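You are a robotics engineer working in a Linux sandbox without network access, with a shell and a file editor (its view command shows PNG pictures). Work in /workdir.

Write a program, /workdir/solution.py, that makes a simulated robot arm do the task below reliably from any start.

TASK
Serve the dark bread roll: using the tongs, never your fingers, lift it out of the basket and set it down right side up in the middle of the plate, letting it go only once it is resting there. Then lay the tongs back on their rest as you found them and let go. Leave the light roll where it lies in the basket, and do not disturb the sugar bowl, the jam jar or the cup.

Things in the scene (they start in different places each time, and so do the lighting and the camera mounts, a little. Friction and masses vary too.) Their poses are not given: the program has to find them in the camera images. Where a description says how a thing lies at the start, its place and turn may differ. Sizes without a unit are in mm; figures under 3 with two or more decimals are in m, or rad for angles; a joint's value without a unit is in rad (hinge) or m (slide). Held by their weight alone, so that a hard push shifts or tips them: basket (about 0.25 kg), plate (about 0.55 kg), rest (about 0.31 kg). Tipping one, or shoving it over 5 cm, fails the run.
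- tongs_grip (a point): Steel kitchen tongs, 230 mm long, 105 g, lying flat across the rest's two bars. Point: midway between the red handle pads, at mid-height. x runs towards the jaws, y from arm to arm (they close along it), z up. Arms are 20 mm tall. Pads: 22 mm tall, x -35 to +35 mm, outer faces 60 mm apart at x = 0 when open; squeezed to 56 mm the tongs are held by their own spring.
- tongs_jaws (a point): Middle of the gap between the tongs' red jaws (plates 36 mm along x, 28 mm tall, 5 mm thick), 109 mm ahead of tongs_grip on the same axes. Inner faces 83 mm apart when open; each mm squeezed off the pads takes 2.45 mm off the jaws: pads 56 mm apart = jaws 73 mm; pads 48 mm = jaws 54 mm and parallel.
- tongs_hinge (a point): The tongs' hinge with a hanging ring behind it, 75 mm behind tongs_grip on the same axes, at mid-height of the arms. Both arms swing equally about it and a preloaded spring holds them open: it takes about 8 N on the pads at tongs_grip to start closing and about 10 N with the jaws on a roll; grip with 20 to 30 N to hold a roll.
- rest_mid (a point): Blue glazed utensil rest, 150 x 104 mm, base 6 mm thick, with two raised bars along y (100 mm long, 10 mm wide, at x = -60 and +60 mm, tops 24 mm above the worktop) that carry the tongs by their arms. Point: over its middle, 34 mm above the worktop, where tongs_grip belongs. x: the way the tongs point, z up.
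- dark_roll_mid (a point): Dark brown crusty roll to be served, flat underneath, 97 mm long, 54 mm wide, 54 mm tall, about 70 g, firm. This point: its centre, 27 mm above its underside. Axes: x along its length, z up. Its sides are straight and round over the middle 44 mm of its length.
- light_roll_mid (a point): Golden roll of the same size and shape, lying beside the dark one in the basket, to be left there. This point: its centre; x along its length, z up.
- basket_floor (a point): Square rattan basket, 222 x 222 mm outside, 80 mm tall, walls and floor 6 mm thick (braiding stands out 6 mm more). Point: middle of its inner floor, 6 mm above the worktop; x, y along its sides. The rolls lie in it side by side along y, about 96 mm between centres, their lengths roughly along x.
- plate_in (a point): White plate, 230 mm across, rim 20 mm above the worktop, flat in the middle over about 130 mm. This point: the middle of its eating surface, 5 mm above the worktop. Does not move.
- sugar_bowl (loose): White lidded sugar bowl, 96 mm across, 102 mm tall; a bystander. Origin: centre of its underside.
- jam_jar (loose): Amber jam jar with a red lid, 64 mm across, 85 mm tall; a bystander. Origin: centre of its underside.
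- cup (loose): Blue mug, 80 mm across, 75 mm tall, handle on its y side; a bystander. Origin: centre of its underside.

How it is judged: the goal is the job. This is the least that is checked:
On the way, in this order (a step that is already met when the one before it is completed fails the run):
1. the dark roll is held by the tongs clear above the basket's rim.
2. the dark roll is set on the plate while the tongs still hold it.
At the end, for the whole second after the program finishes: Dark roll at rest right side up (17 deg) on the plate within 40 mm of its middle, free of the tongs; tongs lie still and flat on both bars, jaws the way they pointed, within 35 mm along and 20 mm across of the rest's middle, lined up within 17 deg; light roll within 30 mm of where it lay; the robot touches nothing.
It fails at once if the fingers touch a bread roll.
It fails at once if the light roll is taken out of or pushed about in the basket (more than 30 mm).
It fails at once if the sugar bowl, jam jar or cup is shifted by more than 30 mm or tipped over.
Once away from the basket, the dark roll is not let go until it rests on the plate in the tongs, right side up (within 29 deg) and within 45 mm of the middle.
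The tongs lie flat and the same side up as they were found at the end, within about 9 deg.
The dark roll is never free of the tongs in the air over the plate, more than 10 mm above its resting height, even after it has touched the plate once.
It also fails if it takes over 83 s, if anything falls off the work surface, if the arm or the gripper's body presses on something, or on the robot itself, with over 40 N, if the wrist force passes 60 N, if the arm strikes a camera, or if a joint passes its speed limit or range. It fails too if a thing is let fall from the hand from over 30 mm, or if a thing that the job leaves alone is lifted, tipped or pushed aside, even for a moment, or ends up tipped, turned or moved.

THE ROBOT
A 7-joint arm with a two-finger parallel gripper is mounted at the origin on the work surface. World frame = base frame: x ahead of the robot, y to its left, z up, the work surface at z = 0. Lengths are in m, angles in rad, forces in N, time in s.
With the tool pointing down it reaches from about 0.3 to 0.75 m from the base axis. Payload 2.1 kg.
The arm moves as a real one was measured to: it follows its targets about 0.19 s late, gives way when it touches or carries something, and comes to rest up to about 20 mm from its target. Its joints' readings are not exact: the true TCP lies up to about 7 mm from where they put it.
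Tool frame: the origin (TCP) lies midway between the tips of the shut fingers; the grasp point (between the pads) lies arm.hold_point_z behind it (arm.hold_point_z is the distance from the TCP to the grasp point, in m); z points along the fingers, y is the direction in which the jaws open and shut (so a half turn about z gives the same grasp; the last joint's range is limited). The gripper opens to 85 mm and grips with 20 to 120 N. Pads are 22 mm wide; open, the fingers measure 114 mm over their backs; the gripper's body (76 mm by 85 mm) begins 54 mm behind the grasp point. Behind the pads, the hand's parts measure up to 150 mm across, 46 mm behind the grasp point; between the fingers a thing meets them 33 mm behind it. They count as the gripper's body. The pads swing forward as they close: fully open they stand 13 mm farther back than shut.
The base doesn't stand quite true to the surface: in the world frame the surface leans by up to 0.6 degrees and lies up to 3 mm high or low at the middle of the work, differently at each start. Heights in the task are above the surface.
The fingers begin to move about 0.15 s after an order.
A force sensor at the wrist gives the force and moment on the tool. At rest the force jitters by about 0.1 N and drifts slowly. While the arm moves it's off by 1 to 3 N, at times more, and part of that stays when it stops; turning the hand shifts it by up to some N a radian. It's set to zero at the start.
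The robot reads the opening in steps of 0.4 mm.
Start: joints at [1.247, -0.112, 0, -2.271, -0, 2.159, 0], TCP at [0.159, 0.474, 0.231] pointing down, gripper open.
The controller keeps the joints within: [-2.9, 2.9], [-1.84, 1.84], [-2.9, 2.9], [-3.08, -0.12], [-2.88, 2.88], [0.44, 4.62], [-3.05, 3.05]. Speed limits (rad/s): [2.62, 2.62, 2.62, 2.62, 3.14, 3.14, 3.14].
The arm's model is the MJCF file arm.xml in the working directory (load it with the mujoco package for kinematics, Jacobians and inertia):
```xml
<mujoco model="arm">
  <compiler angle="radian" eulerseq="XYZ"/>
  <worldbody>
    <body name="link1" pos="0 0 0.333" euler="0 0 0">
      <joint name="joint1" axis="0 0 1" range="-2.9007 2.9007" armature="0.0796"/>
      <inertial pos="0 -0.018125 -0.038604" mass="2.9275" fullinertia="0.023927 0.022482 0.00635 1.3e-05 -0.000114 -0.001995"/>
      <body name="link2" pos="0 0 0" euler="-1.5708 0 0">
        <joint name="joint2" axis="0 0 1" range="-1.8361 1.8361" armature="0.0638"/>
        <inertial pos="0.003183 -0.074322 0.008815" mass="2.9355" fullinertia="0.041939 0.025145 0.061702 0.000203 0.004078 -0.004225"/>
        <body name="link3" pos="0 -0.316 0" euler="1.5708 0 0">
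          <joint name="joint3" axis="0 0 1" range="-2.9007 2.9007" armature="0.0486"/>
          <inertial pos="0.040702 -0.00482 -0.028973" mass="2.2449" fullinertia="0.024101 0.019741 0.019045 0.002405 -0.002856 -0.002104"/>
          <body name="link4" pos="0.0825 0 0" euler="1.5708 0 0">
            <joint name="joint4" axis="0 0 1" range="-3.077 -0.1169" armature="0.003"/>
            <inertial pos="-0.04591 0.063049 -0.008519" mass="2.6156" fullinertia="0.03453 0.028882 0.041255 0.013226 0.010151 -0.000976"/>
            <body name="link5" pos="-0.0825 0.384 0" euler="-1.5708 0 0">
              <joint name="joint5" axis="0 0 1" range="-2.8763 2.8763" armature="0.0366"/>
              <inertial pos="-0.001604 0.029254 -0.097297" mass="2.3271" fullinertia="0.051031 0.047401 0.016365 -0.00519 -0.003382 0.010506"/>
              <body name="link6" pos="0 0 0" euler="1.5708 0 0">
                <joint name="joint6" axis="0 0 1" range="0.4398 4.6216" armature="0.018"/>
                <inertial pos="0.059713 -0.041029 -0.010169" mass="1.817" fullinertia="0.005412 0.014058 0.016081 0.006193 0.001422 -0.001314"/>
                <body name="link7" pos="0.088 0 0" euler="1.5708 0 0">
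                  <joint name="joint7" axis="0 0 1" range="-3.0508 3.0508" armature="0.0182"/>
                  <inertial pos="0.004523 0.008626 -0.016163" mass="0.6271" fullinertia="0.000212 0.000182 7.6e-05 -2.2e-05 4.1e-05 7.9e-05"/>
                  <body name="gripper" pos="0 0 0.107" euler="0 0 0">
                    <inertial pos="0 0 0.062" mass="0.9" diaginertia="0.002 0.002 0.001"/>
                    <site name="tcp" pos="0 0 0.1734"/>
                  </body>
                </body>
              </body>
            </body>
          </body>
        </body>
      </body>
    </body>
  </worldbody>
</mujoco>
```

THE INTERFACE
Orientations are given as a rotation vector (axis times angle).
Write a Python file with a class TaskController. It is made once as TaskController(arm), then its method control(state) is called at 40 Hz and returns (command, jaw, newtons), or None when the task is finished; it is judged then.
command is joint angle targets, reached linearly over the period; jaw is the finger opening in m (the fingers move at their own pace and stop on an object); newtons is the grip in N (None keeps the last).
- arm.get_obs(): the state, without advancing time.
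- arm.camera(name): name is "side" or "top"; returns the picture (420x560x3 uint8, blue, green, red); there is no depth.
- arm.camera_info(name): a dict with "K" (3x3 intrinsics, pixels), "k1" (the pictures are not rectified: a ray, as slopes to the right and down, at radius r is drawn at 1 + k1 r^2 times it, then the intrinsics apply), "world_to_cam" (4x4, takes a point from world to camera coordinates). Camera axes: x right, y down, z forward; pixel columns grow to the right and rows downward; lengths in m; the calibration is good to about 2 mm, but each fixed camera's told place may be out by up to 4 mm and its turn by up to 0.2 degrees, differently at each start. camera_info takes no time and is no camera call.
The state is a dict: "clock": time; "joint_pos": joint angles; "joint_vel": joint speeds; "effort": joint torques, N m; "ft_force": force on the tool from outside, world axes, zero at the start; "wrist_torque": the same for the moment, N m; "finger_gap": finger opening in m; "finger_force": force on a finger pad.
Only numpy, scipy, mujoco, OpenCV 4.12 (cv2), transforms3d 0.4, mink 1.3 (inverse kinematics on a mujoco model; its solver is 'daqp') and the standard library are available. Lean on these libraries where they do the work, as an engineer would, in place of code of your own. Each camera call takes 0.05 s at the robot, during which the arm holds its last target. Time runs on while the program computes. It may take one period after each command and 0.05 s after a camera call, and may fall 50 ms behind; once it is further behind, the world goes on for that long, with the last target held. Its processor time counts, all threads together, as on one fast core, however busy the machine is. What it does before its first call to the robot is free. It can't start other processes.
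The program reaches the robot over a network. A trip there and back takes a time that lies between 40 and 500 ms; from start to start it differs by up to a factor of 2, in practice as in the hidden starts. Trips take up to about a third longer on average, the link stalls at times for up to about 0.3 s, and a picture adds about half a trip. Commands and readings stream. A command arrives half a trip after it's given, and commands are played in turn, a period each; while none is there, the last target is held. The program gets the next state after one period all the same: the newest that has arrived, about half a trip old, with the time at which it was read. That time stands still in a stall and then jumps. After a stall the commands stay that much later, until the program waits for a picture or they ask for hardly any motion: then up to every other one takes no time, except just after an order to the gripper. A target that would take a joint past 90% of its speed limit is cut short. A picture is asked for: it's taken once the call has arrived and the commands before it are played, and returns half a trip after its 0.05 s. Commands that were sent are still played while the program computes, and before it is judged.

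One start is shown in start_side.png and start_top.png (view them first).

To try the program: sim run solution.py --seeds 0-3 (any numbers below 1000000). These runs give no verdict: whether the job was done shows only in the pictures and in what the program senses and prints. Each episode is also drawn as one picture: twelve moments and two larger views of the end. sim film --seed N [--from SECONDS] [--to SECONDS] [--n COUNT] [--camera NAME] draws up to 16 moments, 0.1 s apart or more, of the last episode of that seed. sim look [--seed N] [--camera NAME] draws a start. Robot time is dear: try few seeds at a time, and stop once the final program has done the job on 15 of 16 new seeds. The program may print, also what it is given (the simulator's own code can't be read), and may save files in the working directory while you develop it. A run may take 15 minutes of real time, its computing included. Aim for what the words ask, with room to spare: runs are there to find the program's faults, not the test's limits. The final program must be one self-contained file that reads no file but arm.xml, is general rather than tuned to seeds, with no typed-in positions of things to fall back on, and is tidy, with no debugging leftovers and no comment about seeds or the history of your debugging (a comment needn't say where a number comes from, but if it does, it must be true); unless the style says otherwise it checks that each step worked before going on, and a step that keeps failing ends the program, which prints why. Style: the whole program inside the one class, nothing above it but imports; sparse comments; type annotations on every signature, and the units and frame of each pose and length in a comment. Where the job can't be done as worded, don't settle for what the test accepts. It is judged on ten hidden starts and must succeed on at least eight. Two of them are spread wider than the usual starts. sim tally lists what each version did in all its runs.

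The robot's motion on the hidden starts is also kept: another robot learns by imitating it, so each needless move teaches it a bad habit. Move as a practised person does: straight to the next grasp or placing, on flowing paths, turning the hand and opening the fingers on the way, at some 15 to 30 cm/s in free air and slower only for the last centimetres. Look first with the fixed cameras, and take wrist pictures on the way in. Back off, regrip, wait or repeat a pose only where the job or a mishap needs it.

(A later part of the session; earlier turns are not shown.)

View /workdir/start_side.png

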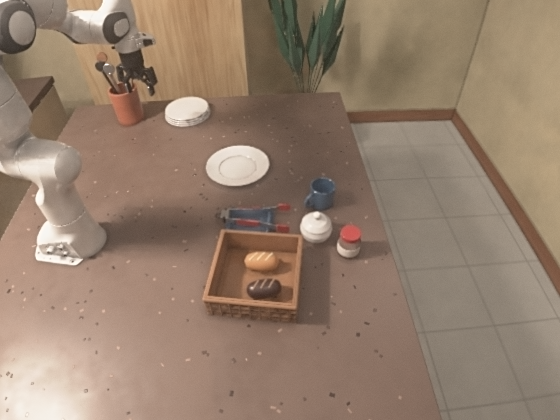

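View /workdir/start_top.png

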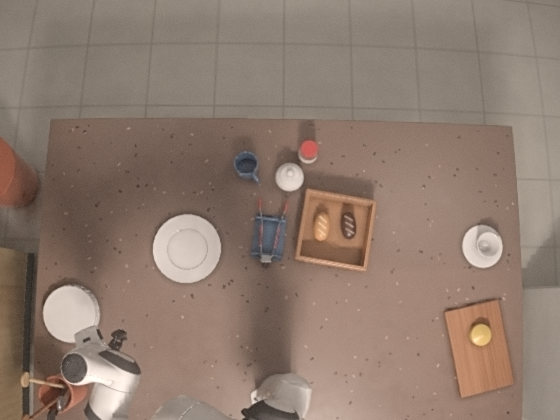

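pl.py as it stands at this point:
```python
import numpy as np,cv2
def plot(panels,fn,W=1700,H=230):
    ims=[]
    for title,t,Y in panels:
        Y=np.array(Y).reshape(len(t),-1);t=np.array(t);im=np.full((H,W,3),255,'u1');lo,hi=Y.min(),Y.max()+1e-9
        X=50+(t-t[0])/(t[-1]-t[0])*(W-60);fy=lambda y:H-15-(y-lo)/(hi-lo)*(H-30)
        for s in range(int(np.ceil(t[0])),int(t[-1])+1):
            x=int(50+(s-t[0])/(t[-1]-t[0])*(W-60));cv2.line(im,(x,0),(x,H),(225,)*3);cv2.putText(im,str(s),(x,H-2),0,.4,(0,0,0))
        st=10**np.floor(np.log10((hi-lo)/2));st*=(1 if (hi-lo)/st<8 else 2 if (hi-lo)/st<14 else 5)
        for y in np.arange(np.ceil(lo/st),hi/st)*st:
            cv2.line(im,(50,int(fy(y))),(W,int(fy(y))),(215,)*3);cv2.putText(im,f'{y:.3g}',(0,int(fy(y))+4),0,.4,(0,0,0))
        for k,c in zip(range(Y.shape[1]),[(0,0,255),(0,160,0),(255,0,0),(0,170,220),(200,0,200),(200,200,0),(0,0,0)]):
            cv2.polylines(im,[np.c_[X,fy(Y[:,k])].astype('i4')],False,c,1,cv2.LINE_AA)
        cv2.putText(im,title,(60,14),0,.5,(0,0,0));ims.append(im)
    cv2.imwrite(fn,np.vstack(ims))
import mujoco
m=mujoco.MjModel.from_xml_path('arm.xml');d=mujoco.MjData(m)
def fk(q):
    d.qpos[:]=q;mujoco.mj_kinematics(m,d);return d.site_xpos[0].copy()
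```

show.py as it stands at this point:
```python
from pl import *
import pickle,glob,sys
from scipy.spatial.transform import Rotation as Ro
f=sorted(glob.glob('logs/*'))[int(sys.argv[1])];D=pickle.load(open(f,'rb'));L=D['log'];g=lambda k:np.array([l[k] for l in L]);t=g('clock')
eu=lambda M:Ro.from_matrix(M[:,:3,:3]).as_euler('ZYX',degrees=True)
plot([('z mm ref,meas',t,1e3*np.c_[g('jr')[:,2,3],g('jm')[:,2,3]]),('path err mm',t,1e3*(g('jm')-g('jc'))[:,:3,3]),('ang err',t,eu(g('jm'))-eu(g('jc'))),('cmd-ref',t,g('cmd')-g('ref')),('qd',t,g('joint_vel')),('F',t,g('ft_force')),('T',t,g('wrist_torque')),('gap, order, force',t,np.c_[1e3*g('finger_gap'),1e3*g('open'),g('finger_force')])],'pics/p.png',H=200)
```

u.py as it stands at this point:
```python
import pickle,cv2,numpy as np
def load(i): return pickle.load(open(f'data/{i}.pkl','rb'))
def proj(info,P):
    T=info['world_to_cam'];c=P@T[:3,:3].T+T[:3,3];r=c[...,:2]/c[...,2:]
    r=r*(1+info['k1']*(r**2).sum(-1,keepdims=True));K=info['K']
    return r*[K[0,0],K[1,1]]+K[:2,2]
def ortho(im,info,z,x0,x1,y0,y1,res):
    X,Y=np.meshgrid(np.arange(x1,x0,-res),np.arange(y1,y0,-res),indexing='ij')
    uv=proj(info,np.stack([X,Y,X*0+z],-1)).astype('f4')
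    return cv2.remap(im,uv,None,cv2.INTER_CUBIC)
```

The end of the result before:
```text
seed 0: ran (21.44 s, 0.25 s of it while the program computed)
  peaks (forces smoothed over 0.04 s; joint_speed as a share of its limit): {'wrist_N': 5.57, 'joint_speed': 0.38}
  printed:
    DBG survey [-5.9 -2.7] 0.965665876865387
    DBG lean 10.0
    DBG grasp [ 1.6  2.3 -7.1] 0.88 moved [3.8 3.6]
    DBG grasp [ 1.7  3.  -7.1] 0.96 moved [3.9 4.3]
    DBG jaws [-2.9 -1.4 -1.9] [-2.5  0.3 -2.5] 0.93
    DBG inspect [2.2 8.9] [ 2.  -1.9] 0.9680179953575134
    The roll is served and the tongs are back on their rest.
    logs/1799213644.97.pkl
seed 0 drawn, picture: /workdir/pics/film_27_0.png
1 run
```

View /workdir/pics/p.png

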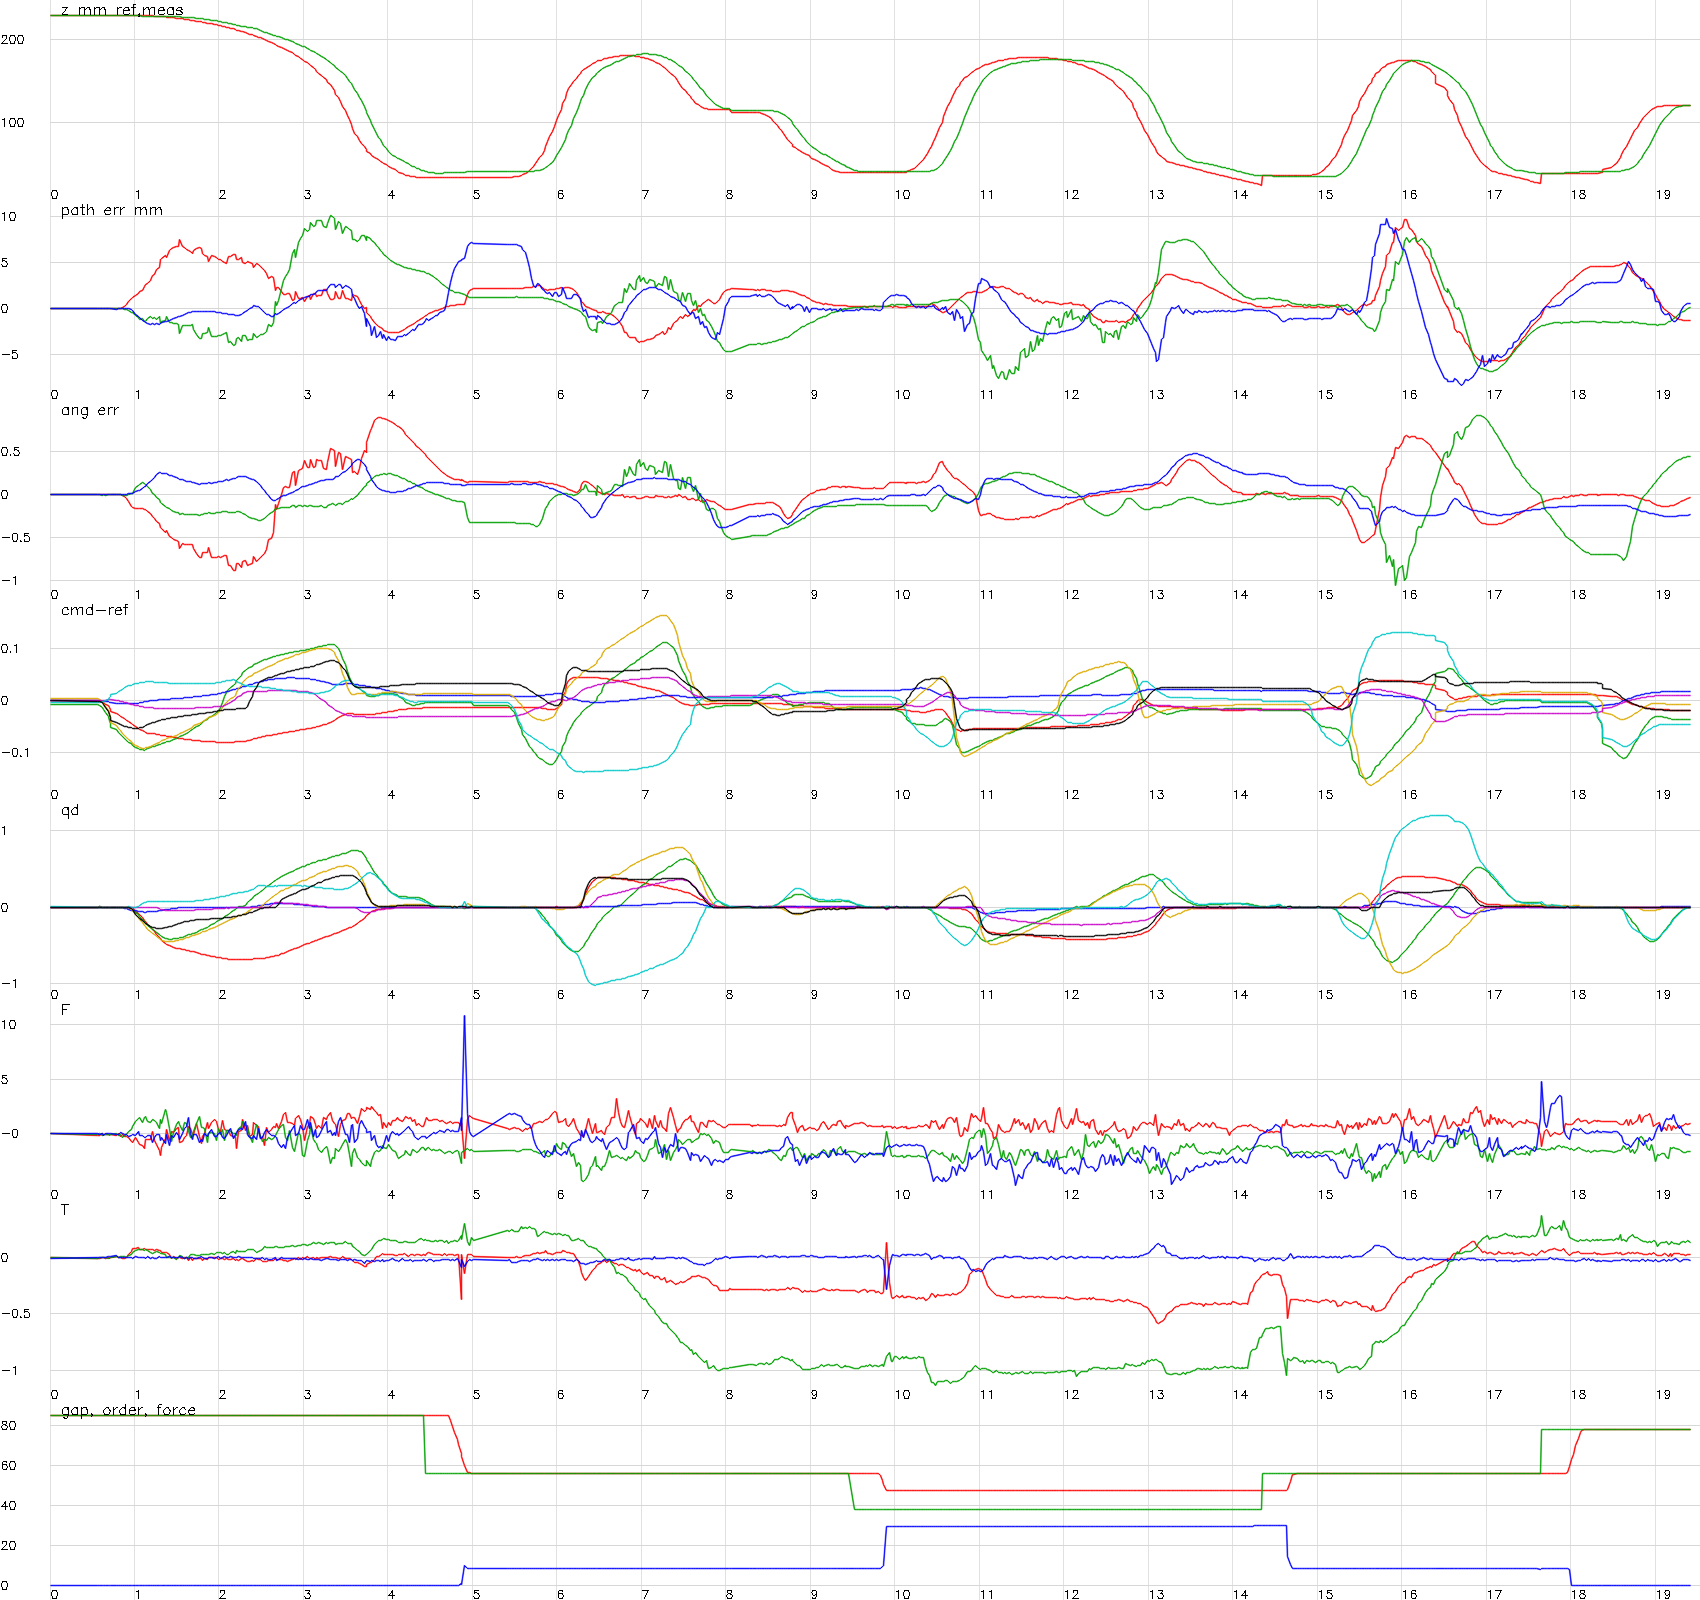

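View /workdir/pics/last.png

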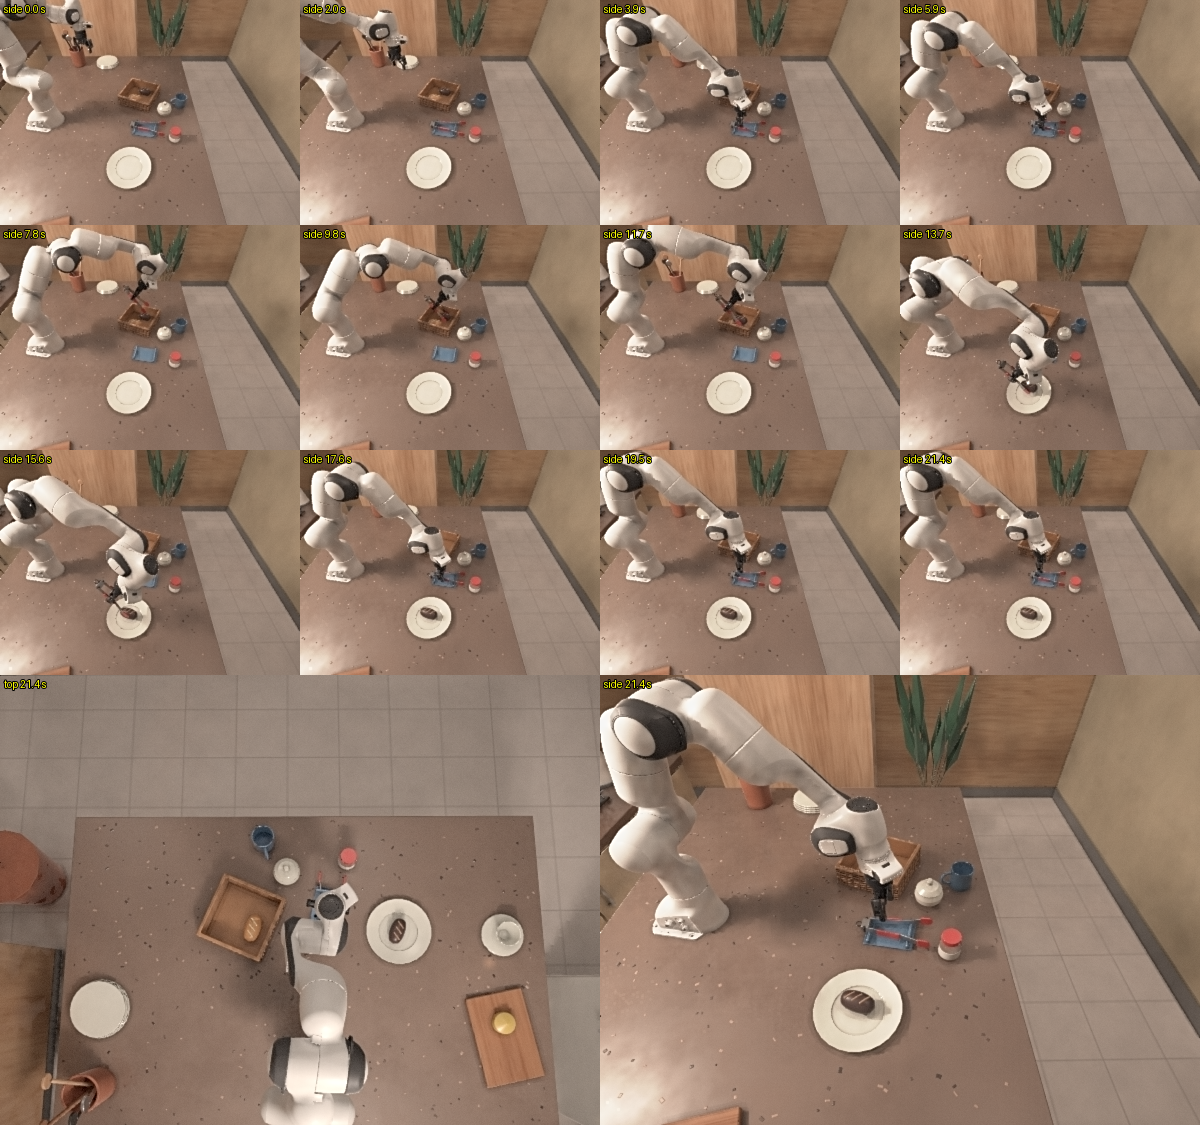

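```bash
cd /workdir; sim run dev.py --seeds 6-7; cat > a.py <<'E'
from pl import *
import pickle,glob
from scipy.signal import savgol_filter
np.set_printoptions(precision=2,suppress=True,linewidth=170)
for f in sorted(glob.glob('logs/*')):
  L=pickle.load(open(f,'rb'))['log'];g=lambda k:np.array([l[k] for l in L]);M=g('joint_pos');E=g('effort');V=g('joint_vel');c=g('clock');t=np.arange(0,c[-1],.025)
  u,ix=np.unique(c,return_index=True);Acc=savgol_filter(np.array([np.interp(t,u,V[ix,j]) for j in range(7)]).T,7,2,deriv=1,delta=.025,axis=0);Acc=np.array([np.interp(c,t,Acc[:,j]) for j in range(7)]).T
  G=[];Js=[];I=[];Jc=[]
  for q,v,a in zip(M,V,Acc):
    d.qpos[:]=q;d.qvel[:]=v;mujoco.mj_forward(m,d);G.append(d.qfrc_bias.copy());J=np.zeros((6,7));mujoco.mj_jacBody(m,d,J[:3],J[3:],8);Js.append(J);r=np.zeros(7);mujoco.mj_mulM(m,d,r,a);I.append(r)
    J=np.zeros((6,7));mujoco.mj_jacSite(m,d,J[:3],J[3:],0);Jc.append(J)
  G=np.array(G);Js=np.array(Js);tau=E-G;I=np.array(I);Jc=np.array(Jc)
  held=(g('finger_force')>3)*1.+.7*(g('finger_force')>20)
  A=[];y=[];jj=[]
  for n in range(len(L)):
    for j in range(7):
      if abs(V[n,j])>.03:
        e=np.eye(7)[j];A.append(np.r_[e*np.sign(V[n,j]),e*V[n,j],Js[n,2,j],Jc[n,2,j],I[n,j],e]);y.append(tau[n,j]-held[n]*Jc[n,2,j]);jj.append(j)
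  A=np.array(A);y=np.array(y);jj=np.array(jj);x=np.linalg.solve(A.T@A+.3*np.eye(24),A.T@y);print('Fc',x[:7],'Fv',x[7:14],'w,I',x[14:17],'off',x[17:],'res',np.array([np.std((A@x-y)[jj==j]) for j in range(7)]))
  Q=g('cmd');best=[]
  k=np.arange(30,130);tt=np.arange(len(L))/40;off=np.median((c-tt)[k])
  for dl in np.arange(.1,.4,.0125):
    Qi=np.array([np.interp(c-off-dl,tt,Q[:,j]) for j in range(7)]).T;e=Qi-M
    A=np.vstack([np.c_[np.diag(ee),J[:3].T@J[:3]@ee,J[3:].T@J[3:]@ee,-np.diag(v),-J[:3].T@J[:3]@v,-J[3:].T@J[3:]@v] for J,ee,v in zip(Js[k],e[k],V[k])]);x0=np.r_[40,30,50,25,35,25,10,400,15,4,6,5,5,3,2,1,37,2];b=tau[k].ravel()
    best.append((np.std(A@x0-b),dl,np.std((A@x0-b).reshape(-1,7),0)))
  print(min(best,key=lambda b:b[0]))
E
python a.py; python show.py -2
```

View /workdir/pics/p.png

```text
seed 6: ran (24.38 s, 0.42 s of it while the program computed)
  peaks (forces smoothed over 0.04 s; joint_speed as a share of its limit): {'wrist_N': 8.03, 'joint_speed': 0.46}
  printed:
    DBG survey [3.5 5.1] 0.9703423380851746
    DBG lean 20.0
    DBG grasp [ 1.6 -2.4 -3.4] 0.9 moved [ 2.5 -2.1]
    DBG grasp [ 0.5 -2.3 -3.4] 0.95 moved [ 1.3 -2. ]
    DBG jaws [-3.9  0.3  0.3] [-3.4 -0.8  0.8] 0.88
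    DBG inspect [16.6  9.6] [2.9 5.6] 0.9730747938156128
    The roll is served and the tongs are back on their rest.
    logs/1799213696.44.pkl
seed 7: ran (20.99 s, 0.33 s of it while the program computed)
  peaks (forces smoothed over 0.04 s; joint_speed as a share of its limit): {'wrist_N': 8.02, 'joint_speed': 0.46}
  printed:
    DBG survey [-4.2  2.4] 0.9685795307159424
    DBG lean 10.0
    DBG grasp [-0.7 -2.4 -5.3] 0.87 moved [ 1.3 -2. ]
    DBG grasp [-0.5 -2.8 -5.3] 0.97 moved [ 1.5 -2.4]
    DBG jaws [0.5 1.5 1.3] [0.5 0.4 1.8] 0.94
    DBG inspect [5.5 9.5] [4.2 2.3] 0.9720756411552429
    The roll is served and the tongs are back on their rest.
    logs/1799213692.73.pkl
seed 6 drawn, picture: /workdir/pics/film_29_6.png
seed 7 drawn, picture: /workdir/pics/film_29_7.png
2 run
Fc [0.7  1.28 0.52 0.85 0.78 0.75 0.54] Fv [-0.26 -0.33 -0.22  0.16 -0.15 -0.06  0.06] w,I [ 3.33 -0.28  1.02] off [-0.73 -0.3   0.11 -0.21 -0.03 -0.4  -0.01] res [0.18 0.17 0.28 0.21 0.07 0.05 0.03]
(np.float64(0.28150665842001865), np.float64(0.22499999999999998), array([0.24, 0.26, 0.29, 0.09, 0.01, 0.02, 0.02]))
Fc [0.86 1.16 0.65 0.86 0.85 0.7  0.53] Fv [-0.46 -0.    0.18  0.12 -0.32 -0.02 -0.01] w,I [2.46 0.21 1.02] off [-0.71 -0.55  0.17 -0.11 -0.06 -0.37 -0.01] res [0.23 0.25 0.28 0.2  0.04 0.11 0.03]
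(np.float64(1.155894103221196), np.float64(0.3125), array([2.34, 0.48, 1.67, 0.76, 0.12, 0.06, 0.16]))
Fc [0.78 1.16 0.74 0.89 0.81 0.71 0.54] Fv [ 0.03 -0.05  0.03  0.01 -0.06  0.01 -0.01] w,I [ 2.82 -0.08  1.05] off [-0.54 -0.3   0.23 -0.03 -0.05 -0.35 -0.01] res [0.18 0.18 0.25 0.17 0.04 0.12 0.05]
(np.float64(0.8673119973036024), np.float64(0.3999999999999999), array([1.41, 0.67, 0.32, 0.27, 0.39, 0.2 , 0.21]))
```

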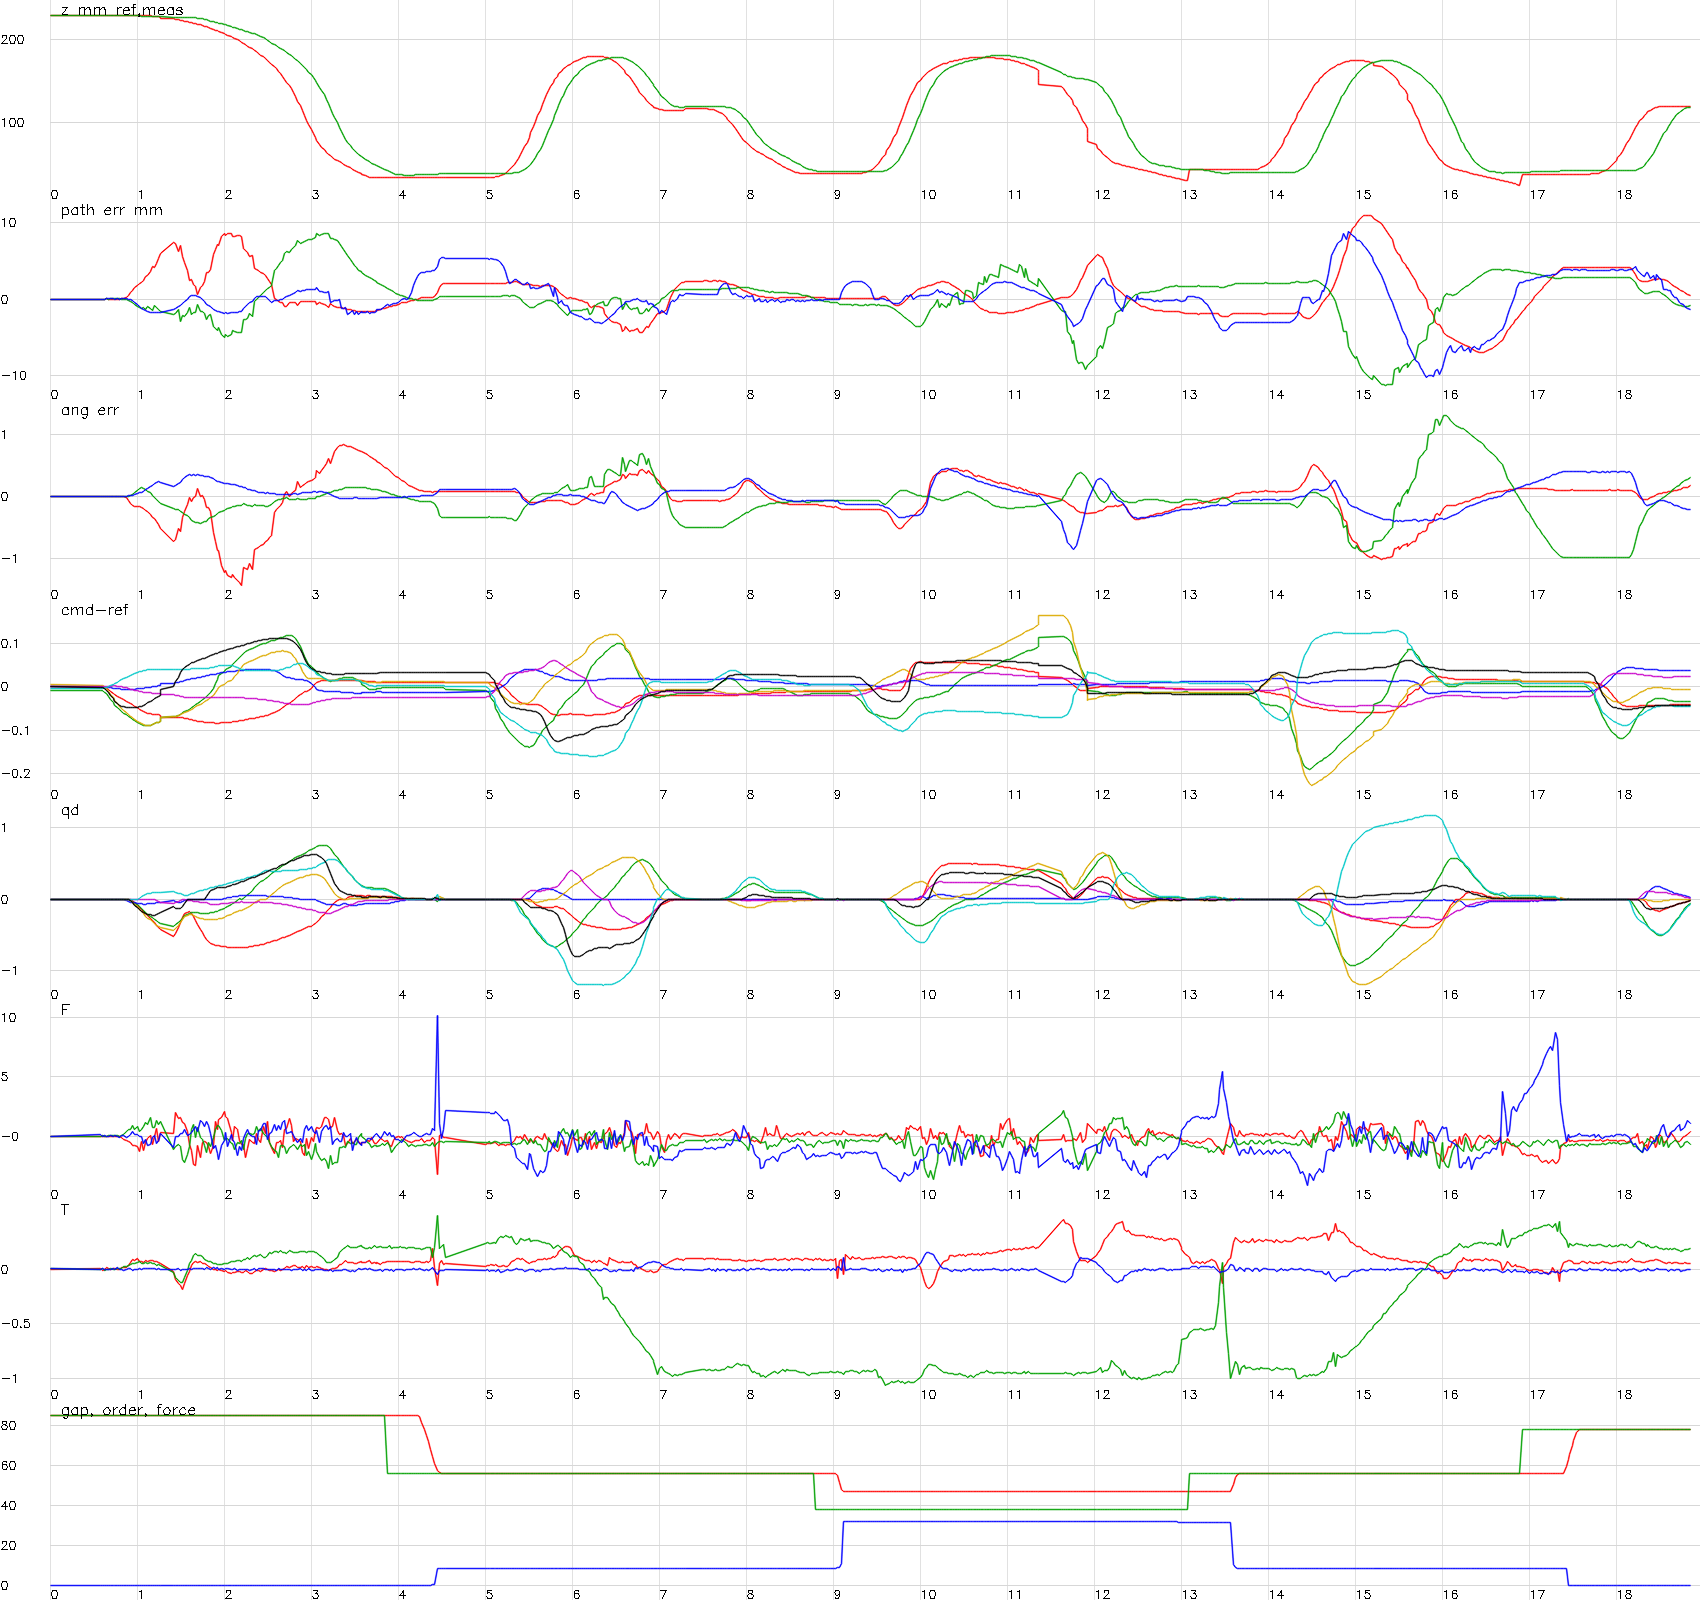

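```bash
cd /workdir; cat > z.py <<'E'
from u import *
import glob,sys
fs=sorted(glob.glob('logs/*'))[-int(sys.argv[1]):];rows=[]
for f in fs:
    D=pickle.load(open(f,'rb'));P=D['pics'];o=D['o'];L=D['log'];r=[]
    def crop(p,pt,w=64):
        k=240/w;return cv2.resize(cv2.getRectSubPix(p[2],(w,w),tuple(proj(p[3],pt).tolist())),None,fx=k,fy=k,interpolation=cv2.INTER_CUBIC)
    T=o['tongs']@[-.07,0,0,1]
    r=[crop(P[3],T[:3],100),crop(P[4],L[P[4][0]]['jm'][:3,3],80),crop(P[-2],o['plate'][:3,3],75),crop(P[-1],o['plate'][:3,3],100),crop(P[1],T[:3],100),crop(P[-1],T[:3],100),crop(P[-2],o['basket'][:3,3],96)]
    rows.append(np.hstack(r))
cv2.imwrite('pics/o.png',np.vstack(rows))
E
python z.py 3; sim film --seed 7 --from 12.6 --to 14.9 --n 12; sim film --seed 7 --camera wrist | tail -1; sim tally
```

View /workdir/pics/o.png

```text
picture: /workdir/pics/part_0_7.png
version 1, grab.py: 1 runs, on seeds 0; peak wrist force 0 N, highest fall 0 mm, largest shift of a thing to be left alone 0 mm
version 2, grab.py: 23 runs, on seeds 1-23; peak wrist force 0 N, highest fall 0 mm, largest shift of a thing to be left alone 0 mm
version 3, idn.py: 2 runs, on seeds 0-1; peak wrist force 1 N, highest fall 0 mm, largest shift of a thing to be left alone 0 mm
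version 4, dev.py: 3 runs, on seeds 0,6-7; peak wrist force 8 N, highest fall 3 mm, largest shift of a thing to be left alone 0 mm
The program as it stands hasn't run.
refused: cameras: side, top
```

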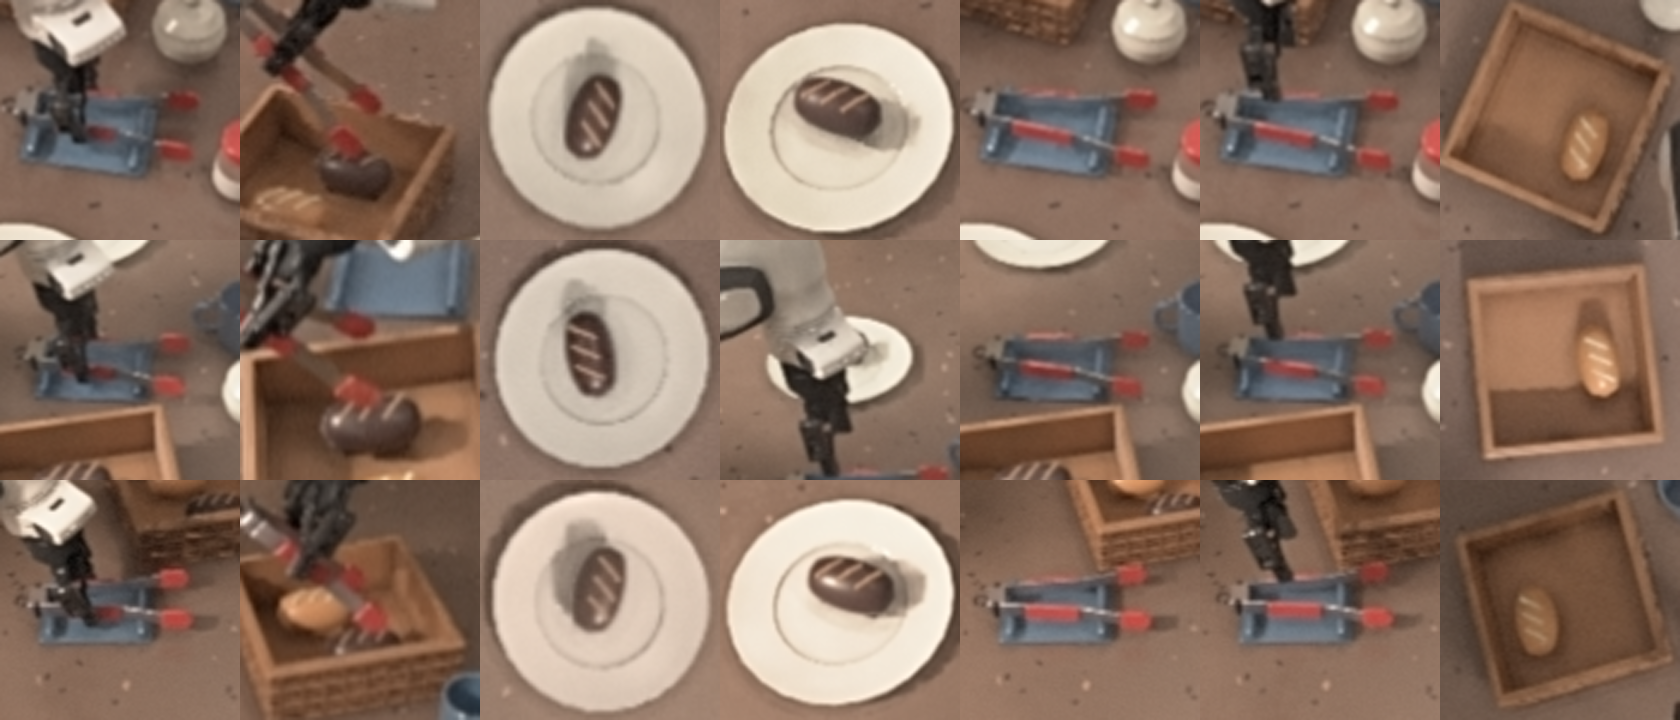

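```bash
cd /workdir; cat > a.py <<'E'
from pl import *
import pickle,glob
from scipy.signal import savgol_filter
np.set_printoptions(precision=2,suppress=True,linewidth=170)
A=[];y=[];jj=[]
for f in sorted(glob.glob('logs/*')):
  D=pickle.load(open(f,'rb'));L=D['log'];g=lambda k:np.array([l[k] for l in L]);M=g('joint_pos');E=g('effort');V=g('joint_vel');c=g('clock');t=np.arange(0,c[-1],.025)
  h=np.where(g('finger_force')>20)[0];o=D['o'];print('plate',1e3*(L[h[-1]]['jm']-o['plate'])[:3,3],1e3*(L[h[-1]+8]['jm']-o['plate'])[:3,3],'roll',1e3*(L[h[0]-4]['jm']-o['dark'])[:3,3],'off',1e3*o['offset'],g('finger_gap')[h[[5,-5]]]*1e3)
  u,ix=np.unique(c,return_index=True);Acc=savgol_filter(np.array([np.interp(t,u,V[ix,j]) for j in range(7)]).T,7,2,deriv=1,delta=.025,axis=0);Acc=np.array([np.interp(c,t,Acc[:,j]) for j in range(7)]).T
  held=(g('finger_force')>3)*1.+.7*(g('finger_force')>20)
  for n,(q,v,a) in enumerate(zip(M,V,Acc)):
    d.qpos[:]=q;d.qvel[:]=v;mujoco.mj_forward(m,d);J=np.zeros((6,7));mujoco.mj_jacBody(m,d,J[:3],J[3:],8);r=np.zeros(7);mujoco.mj_mulM(m,d,r,a)
    Jc=np.zeros((6,7));mujoco.mj_jacSite(m,d,Jc[:3],Jc[3:],0);tau=E[n]-d.qfrc_bias-r-held[n]*Jc[2]
    for j in range(7):
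      if abs(v[j])>.02:
        e=np.eye(7)[j];A.append(np.r_[e*np.sign(v[j]),e,J[2,j],Jc[2,j],e*v[j],e*np.sign(v[j])*abs(d.qfrc_bias[j])/10]);y.append(tau[j]);jj.append(j)
A=np.array(A);y=np.array(y);jj=np.array(jj)
for n in (15,16,23,30):
  B=A[:,:n];x=np.linalg.solve(B.T@B+.1*np.eye(n),B.T@y);print(x[:7],x[7:14],x[14:],'res',np.array([np.std((B@x-y)[jj==j]) for j in range(7)]))
E
python a.py
```

```text
plate [ 0.36  0.9  14.49] [ 0.2   0.39 14.68] roll [-0.32 -1.73  7.57] off [-1.37  3.08 -2.53] [47.38 47.38]
plate [-2.01  1.81 20.05] [-1.89  2.07 20.51] roll [0.04 1.57 8.36] off [-0.   -2.23  1.84] [47. 47.]
plate [ 1.87  0.37 14.53] [ 1.33 -0.47 14.55] roll [-0.31  2.21  5.88] off [-2.74 -3.18  0.84] [47. 47.]
[0.73 1.2  0.68 0.9  0.79 0.71 0.54] [-0.64 -0.1   0.17 -0.31 -0.05 -0.4  -0.01] [3.26] res [0.23 0.41 0.29 0.24 0.07 0.11 0.04]
[0.73 1.2  0.68 0.9  0.79 0.72 0.54] [-0.64 -0.12  0.17 -0.3  -0.05 -0.41 -0.01] [ 3.68 -0.49] res [0.23 0.4  0.29 0.24 0.08 0.1  0.04]
[0.8  1.33 0.66 0.89 0.8  0.73 0.54] [-0.65 -0.06  0.17 -0.35 -0.05 -0.42 -0.01] [ 3.91 -0.6  -0.2  -0.44  0.15  0.05 -0.05 -0.03 -0.  ] res [0.23 0.39 0.29 0.24 0.08 0.1  0.04]
[0.84 1.09 0.67 1.21 0.85 0.76 0.54] [-0.65 -0.06  0.17 -0.36 -0.05 -0.42 -0.01] [ 3.95 -0.62 -0.13 -0.4   0.14  0.11 -0.06 -0.02 -0.   -3.97  0.07 -0.17 -0.17 -0.77 -0.2   0.09] res [0.21 0.39 0.29 0.24 0.07 0.1  0.04]
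```

```bash
cd /workdir; cat > land.py <<'E'
from pl import *
import pickle,glob,sys
rows=[]
for f in sorted(glob.glob('logs/*'))[-int(sys.argv[1]):]:
  D=pickle.load(open(f,'rb'));L=D['log'];g=lambda k:np.array([l[k] for l in L]);h=np.where(g('finger_force')>20)[0];h2=np.where(g('finger_force')>3)[0];r=[]
  for a,b in((h2[0]-45,h2[0]+25),(h[0]-50,h[0]+35),(h[-1]-75,h[-1]+15),(h2[-1]-70,h2[-1]+15)):
    s=slice(a,b);t=g('clock')[s];z=1e3*np.c_[g('jr')[s,2,3],g('jm')[s,2,3]];F=g('ft_force')[s];T=g('wrist_torque')[s]
    plot([('z',t,z.clip(0,65)),('F,10Ty',t,np.c_[F-F[15:25].mean(0),10*(T-T[15:25].mean(0))[:,1]].clip(-6,9))],'pics/t.png',W=440,H=170);r.append(cv2.imread('pics/t.png'))
  rows.append(np.hstack(r))
cv2.imwrite('pics/p.png',np.vstack(rows))
E
python land.py 3
```

View /workdir/pics/p.png

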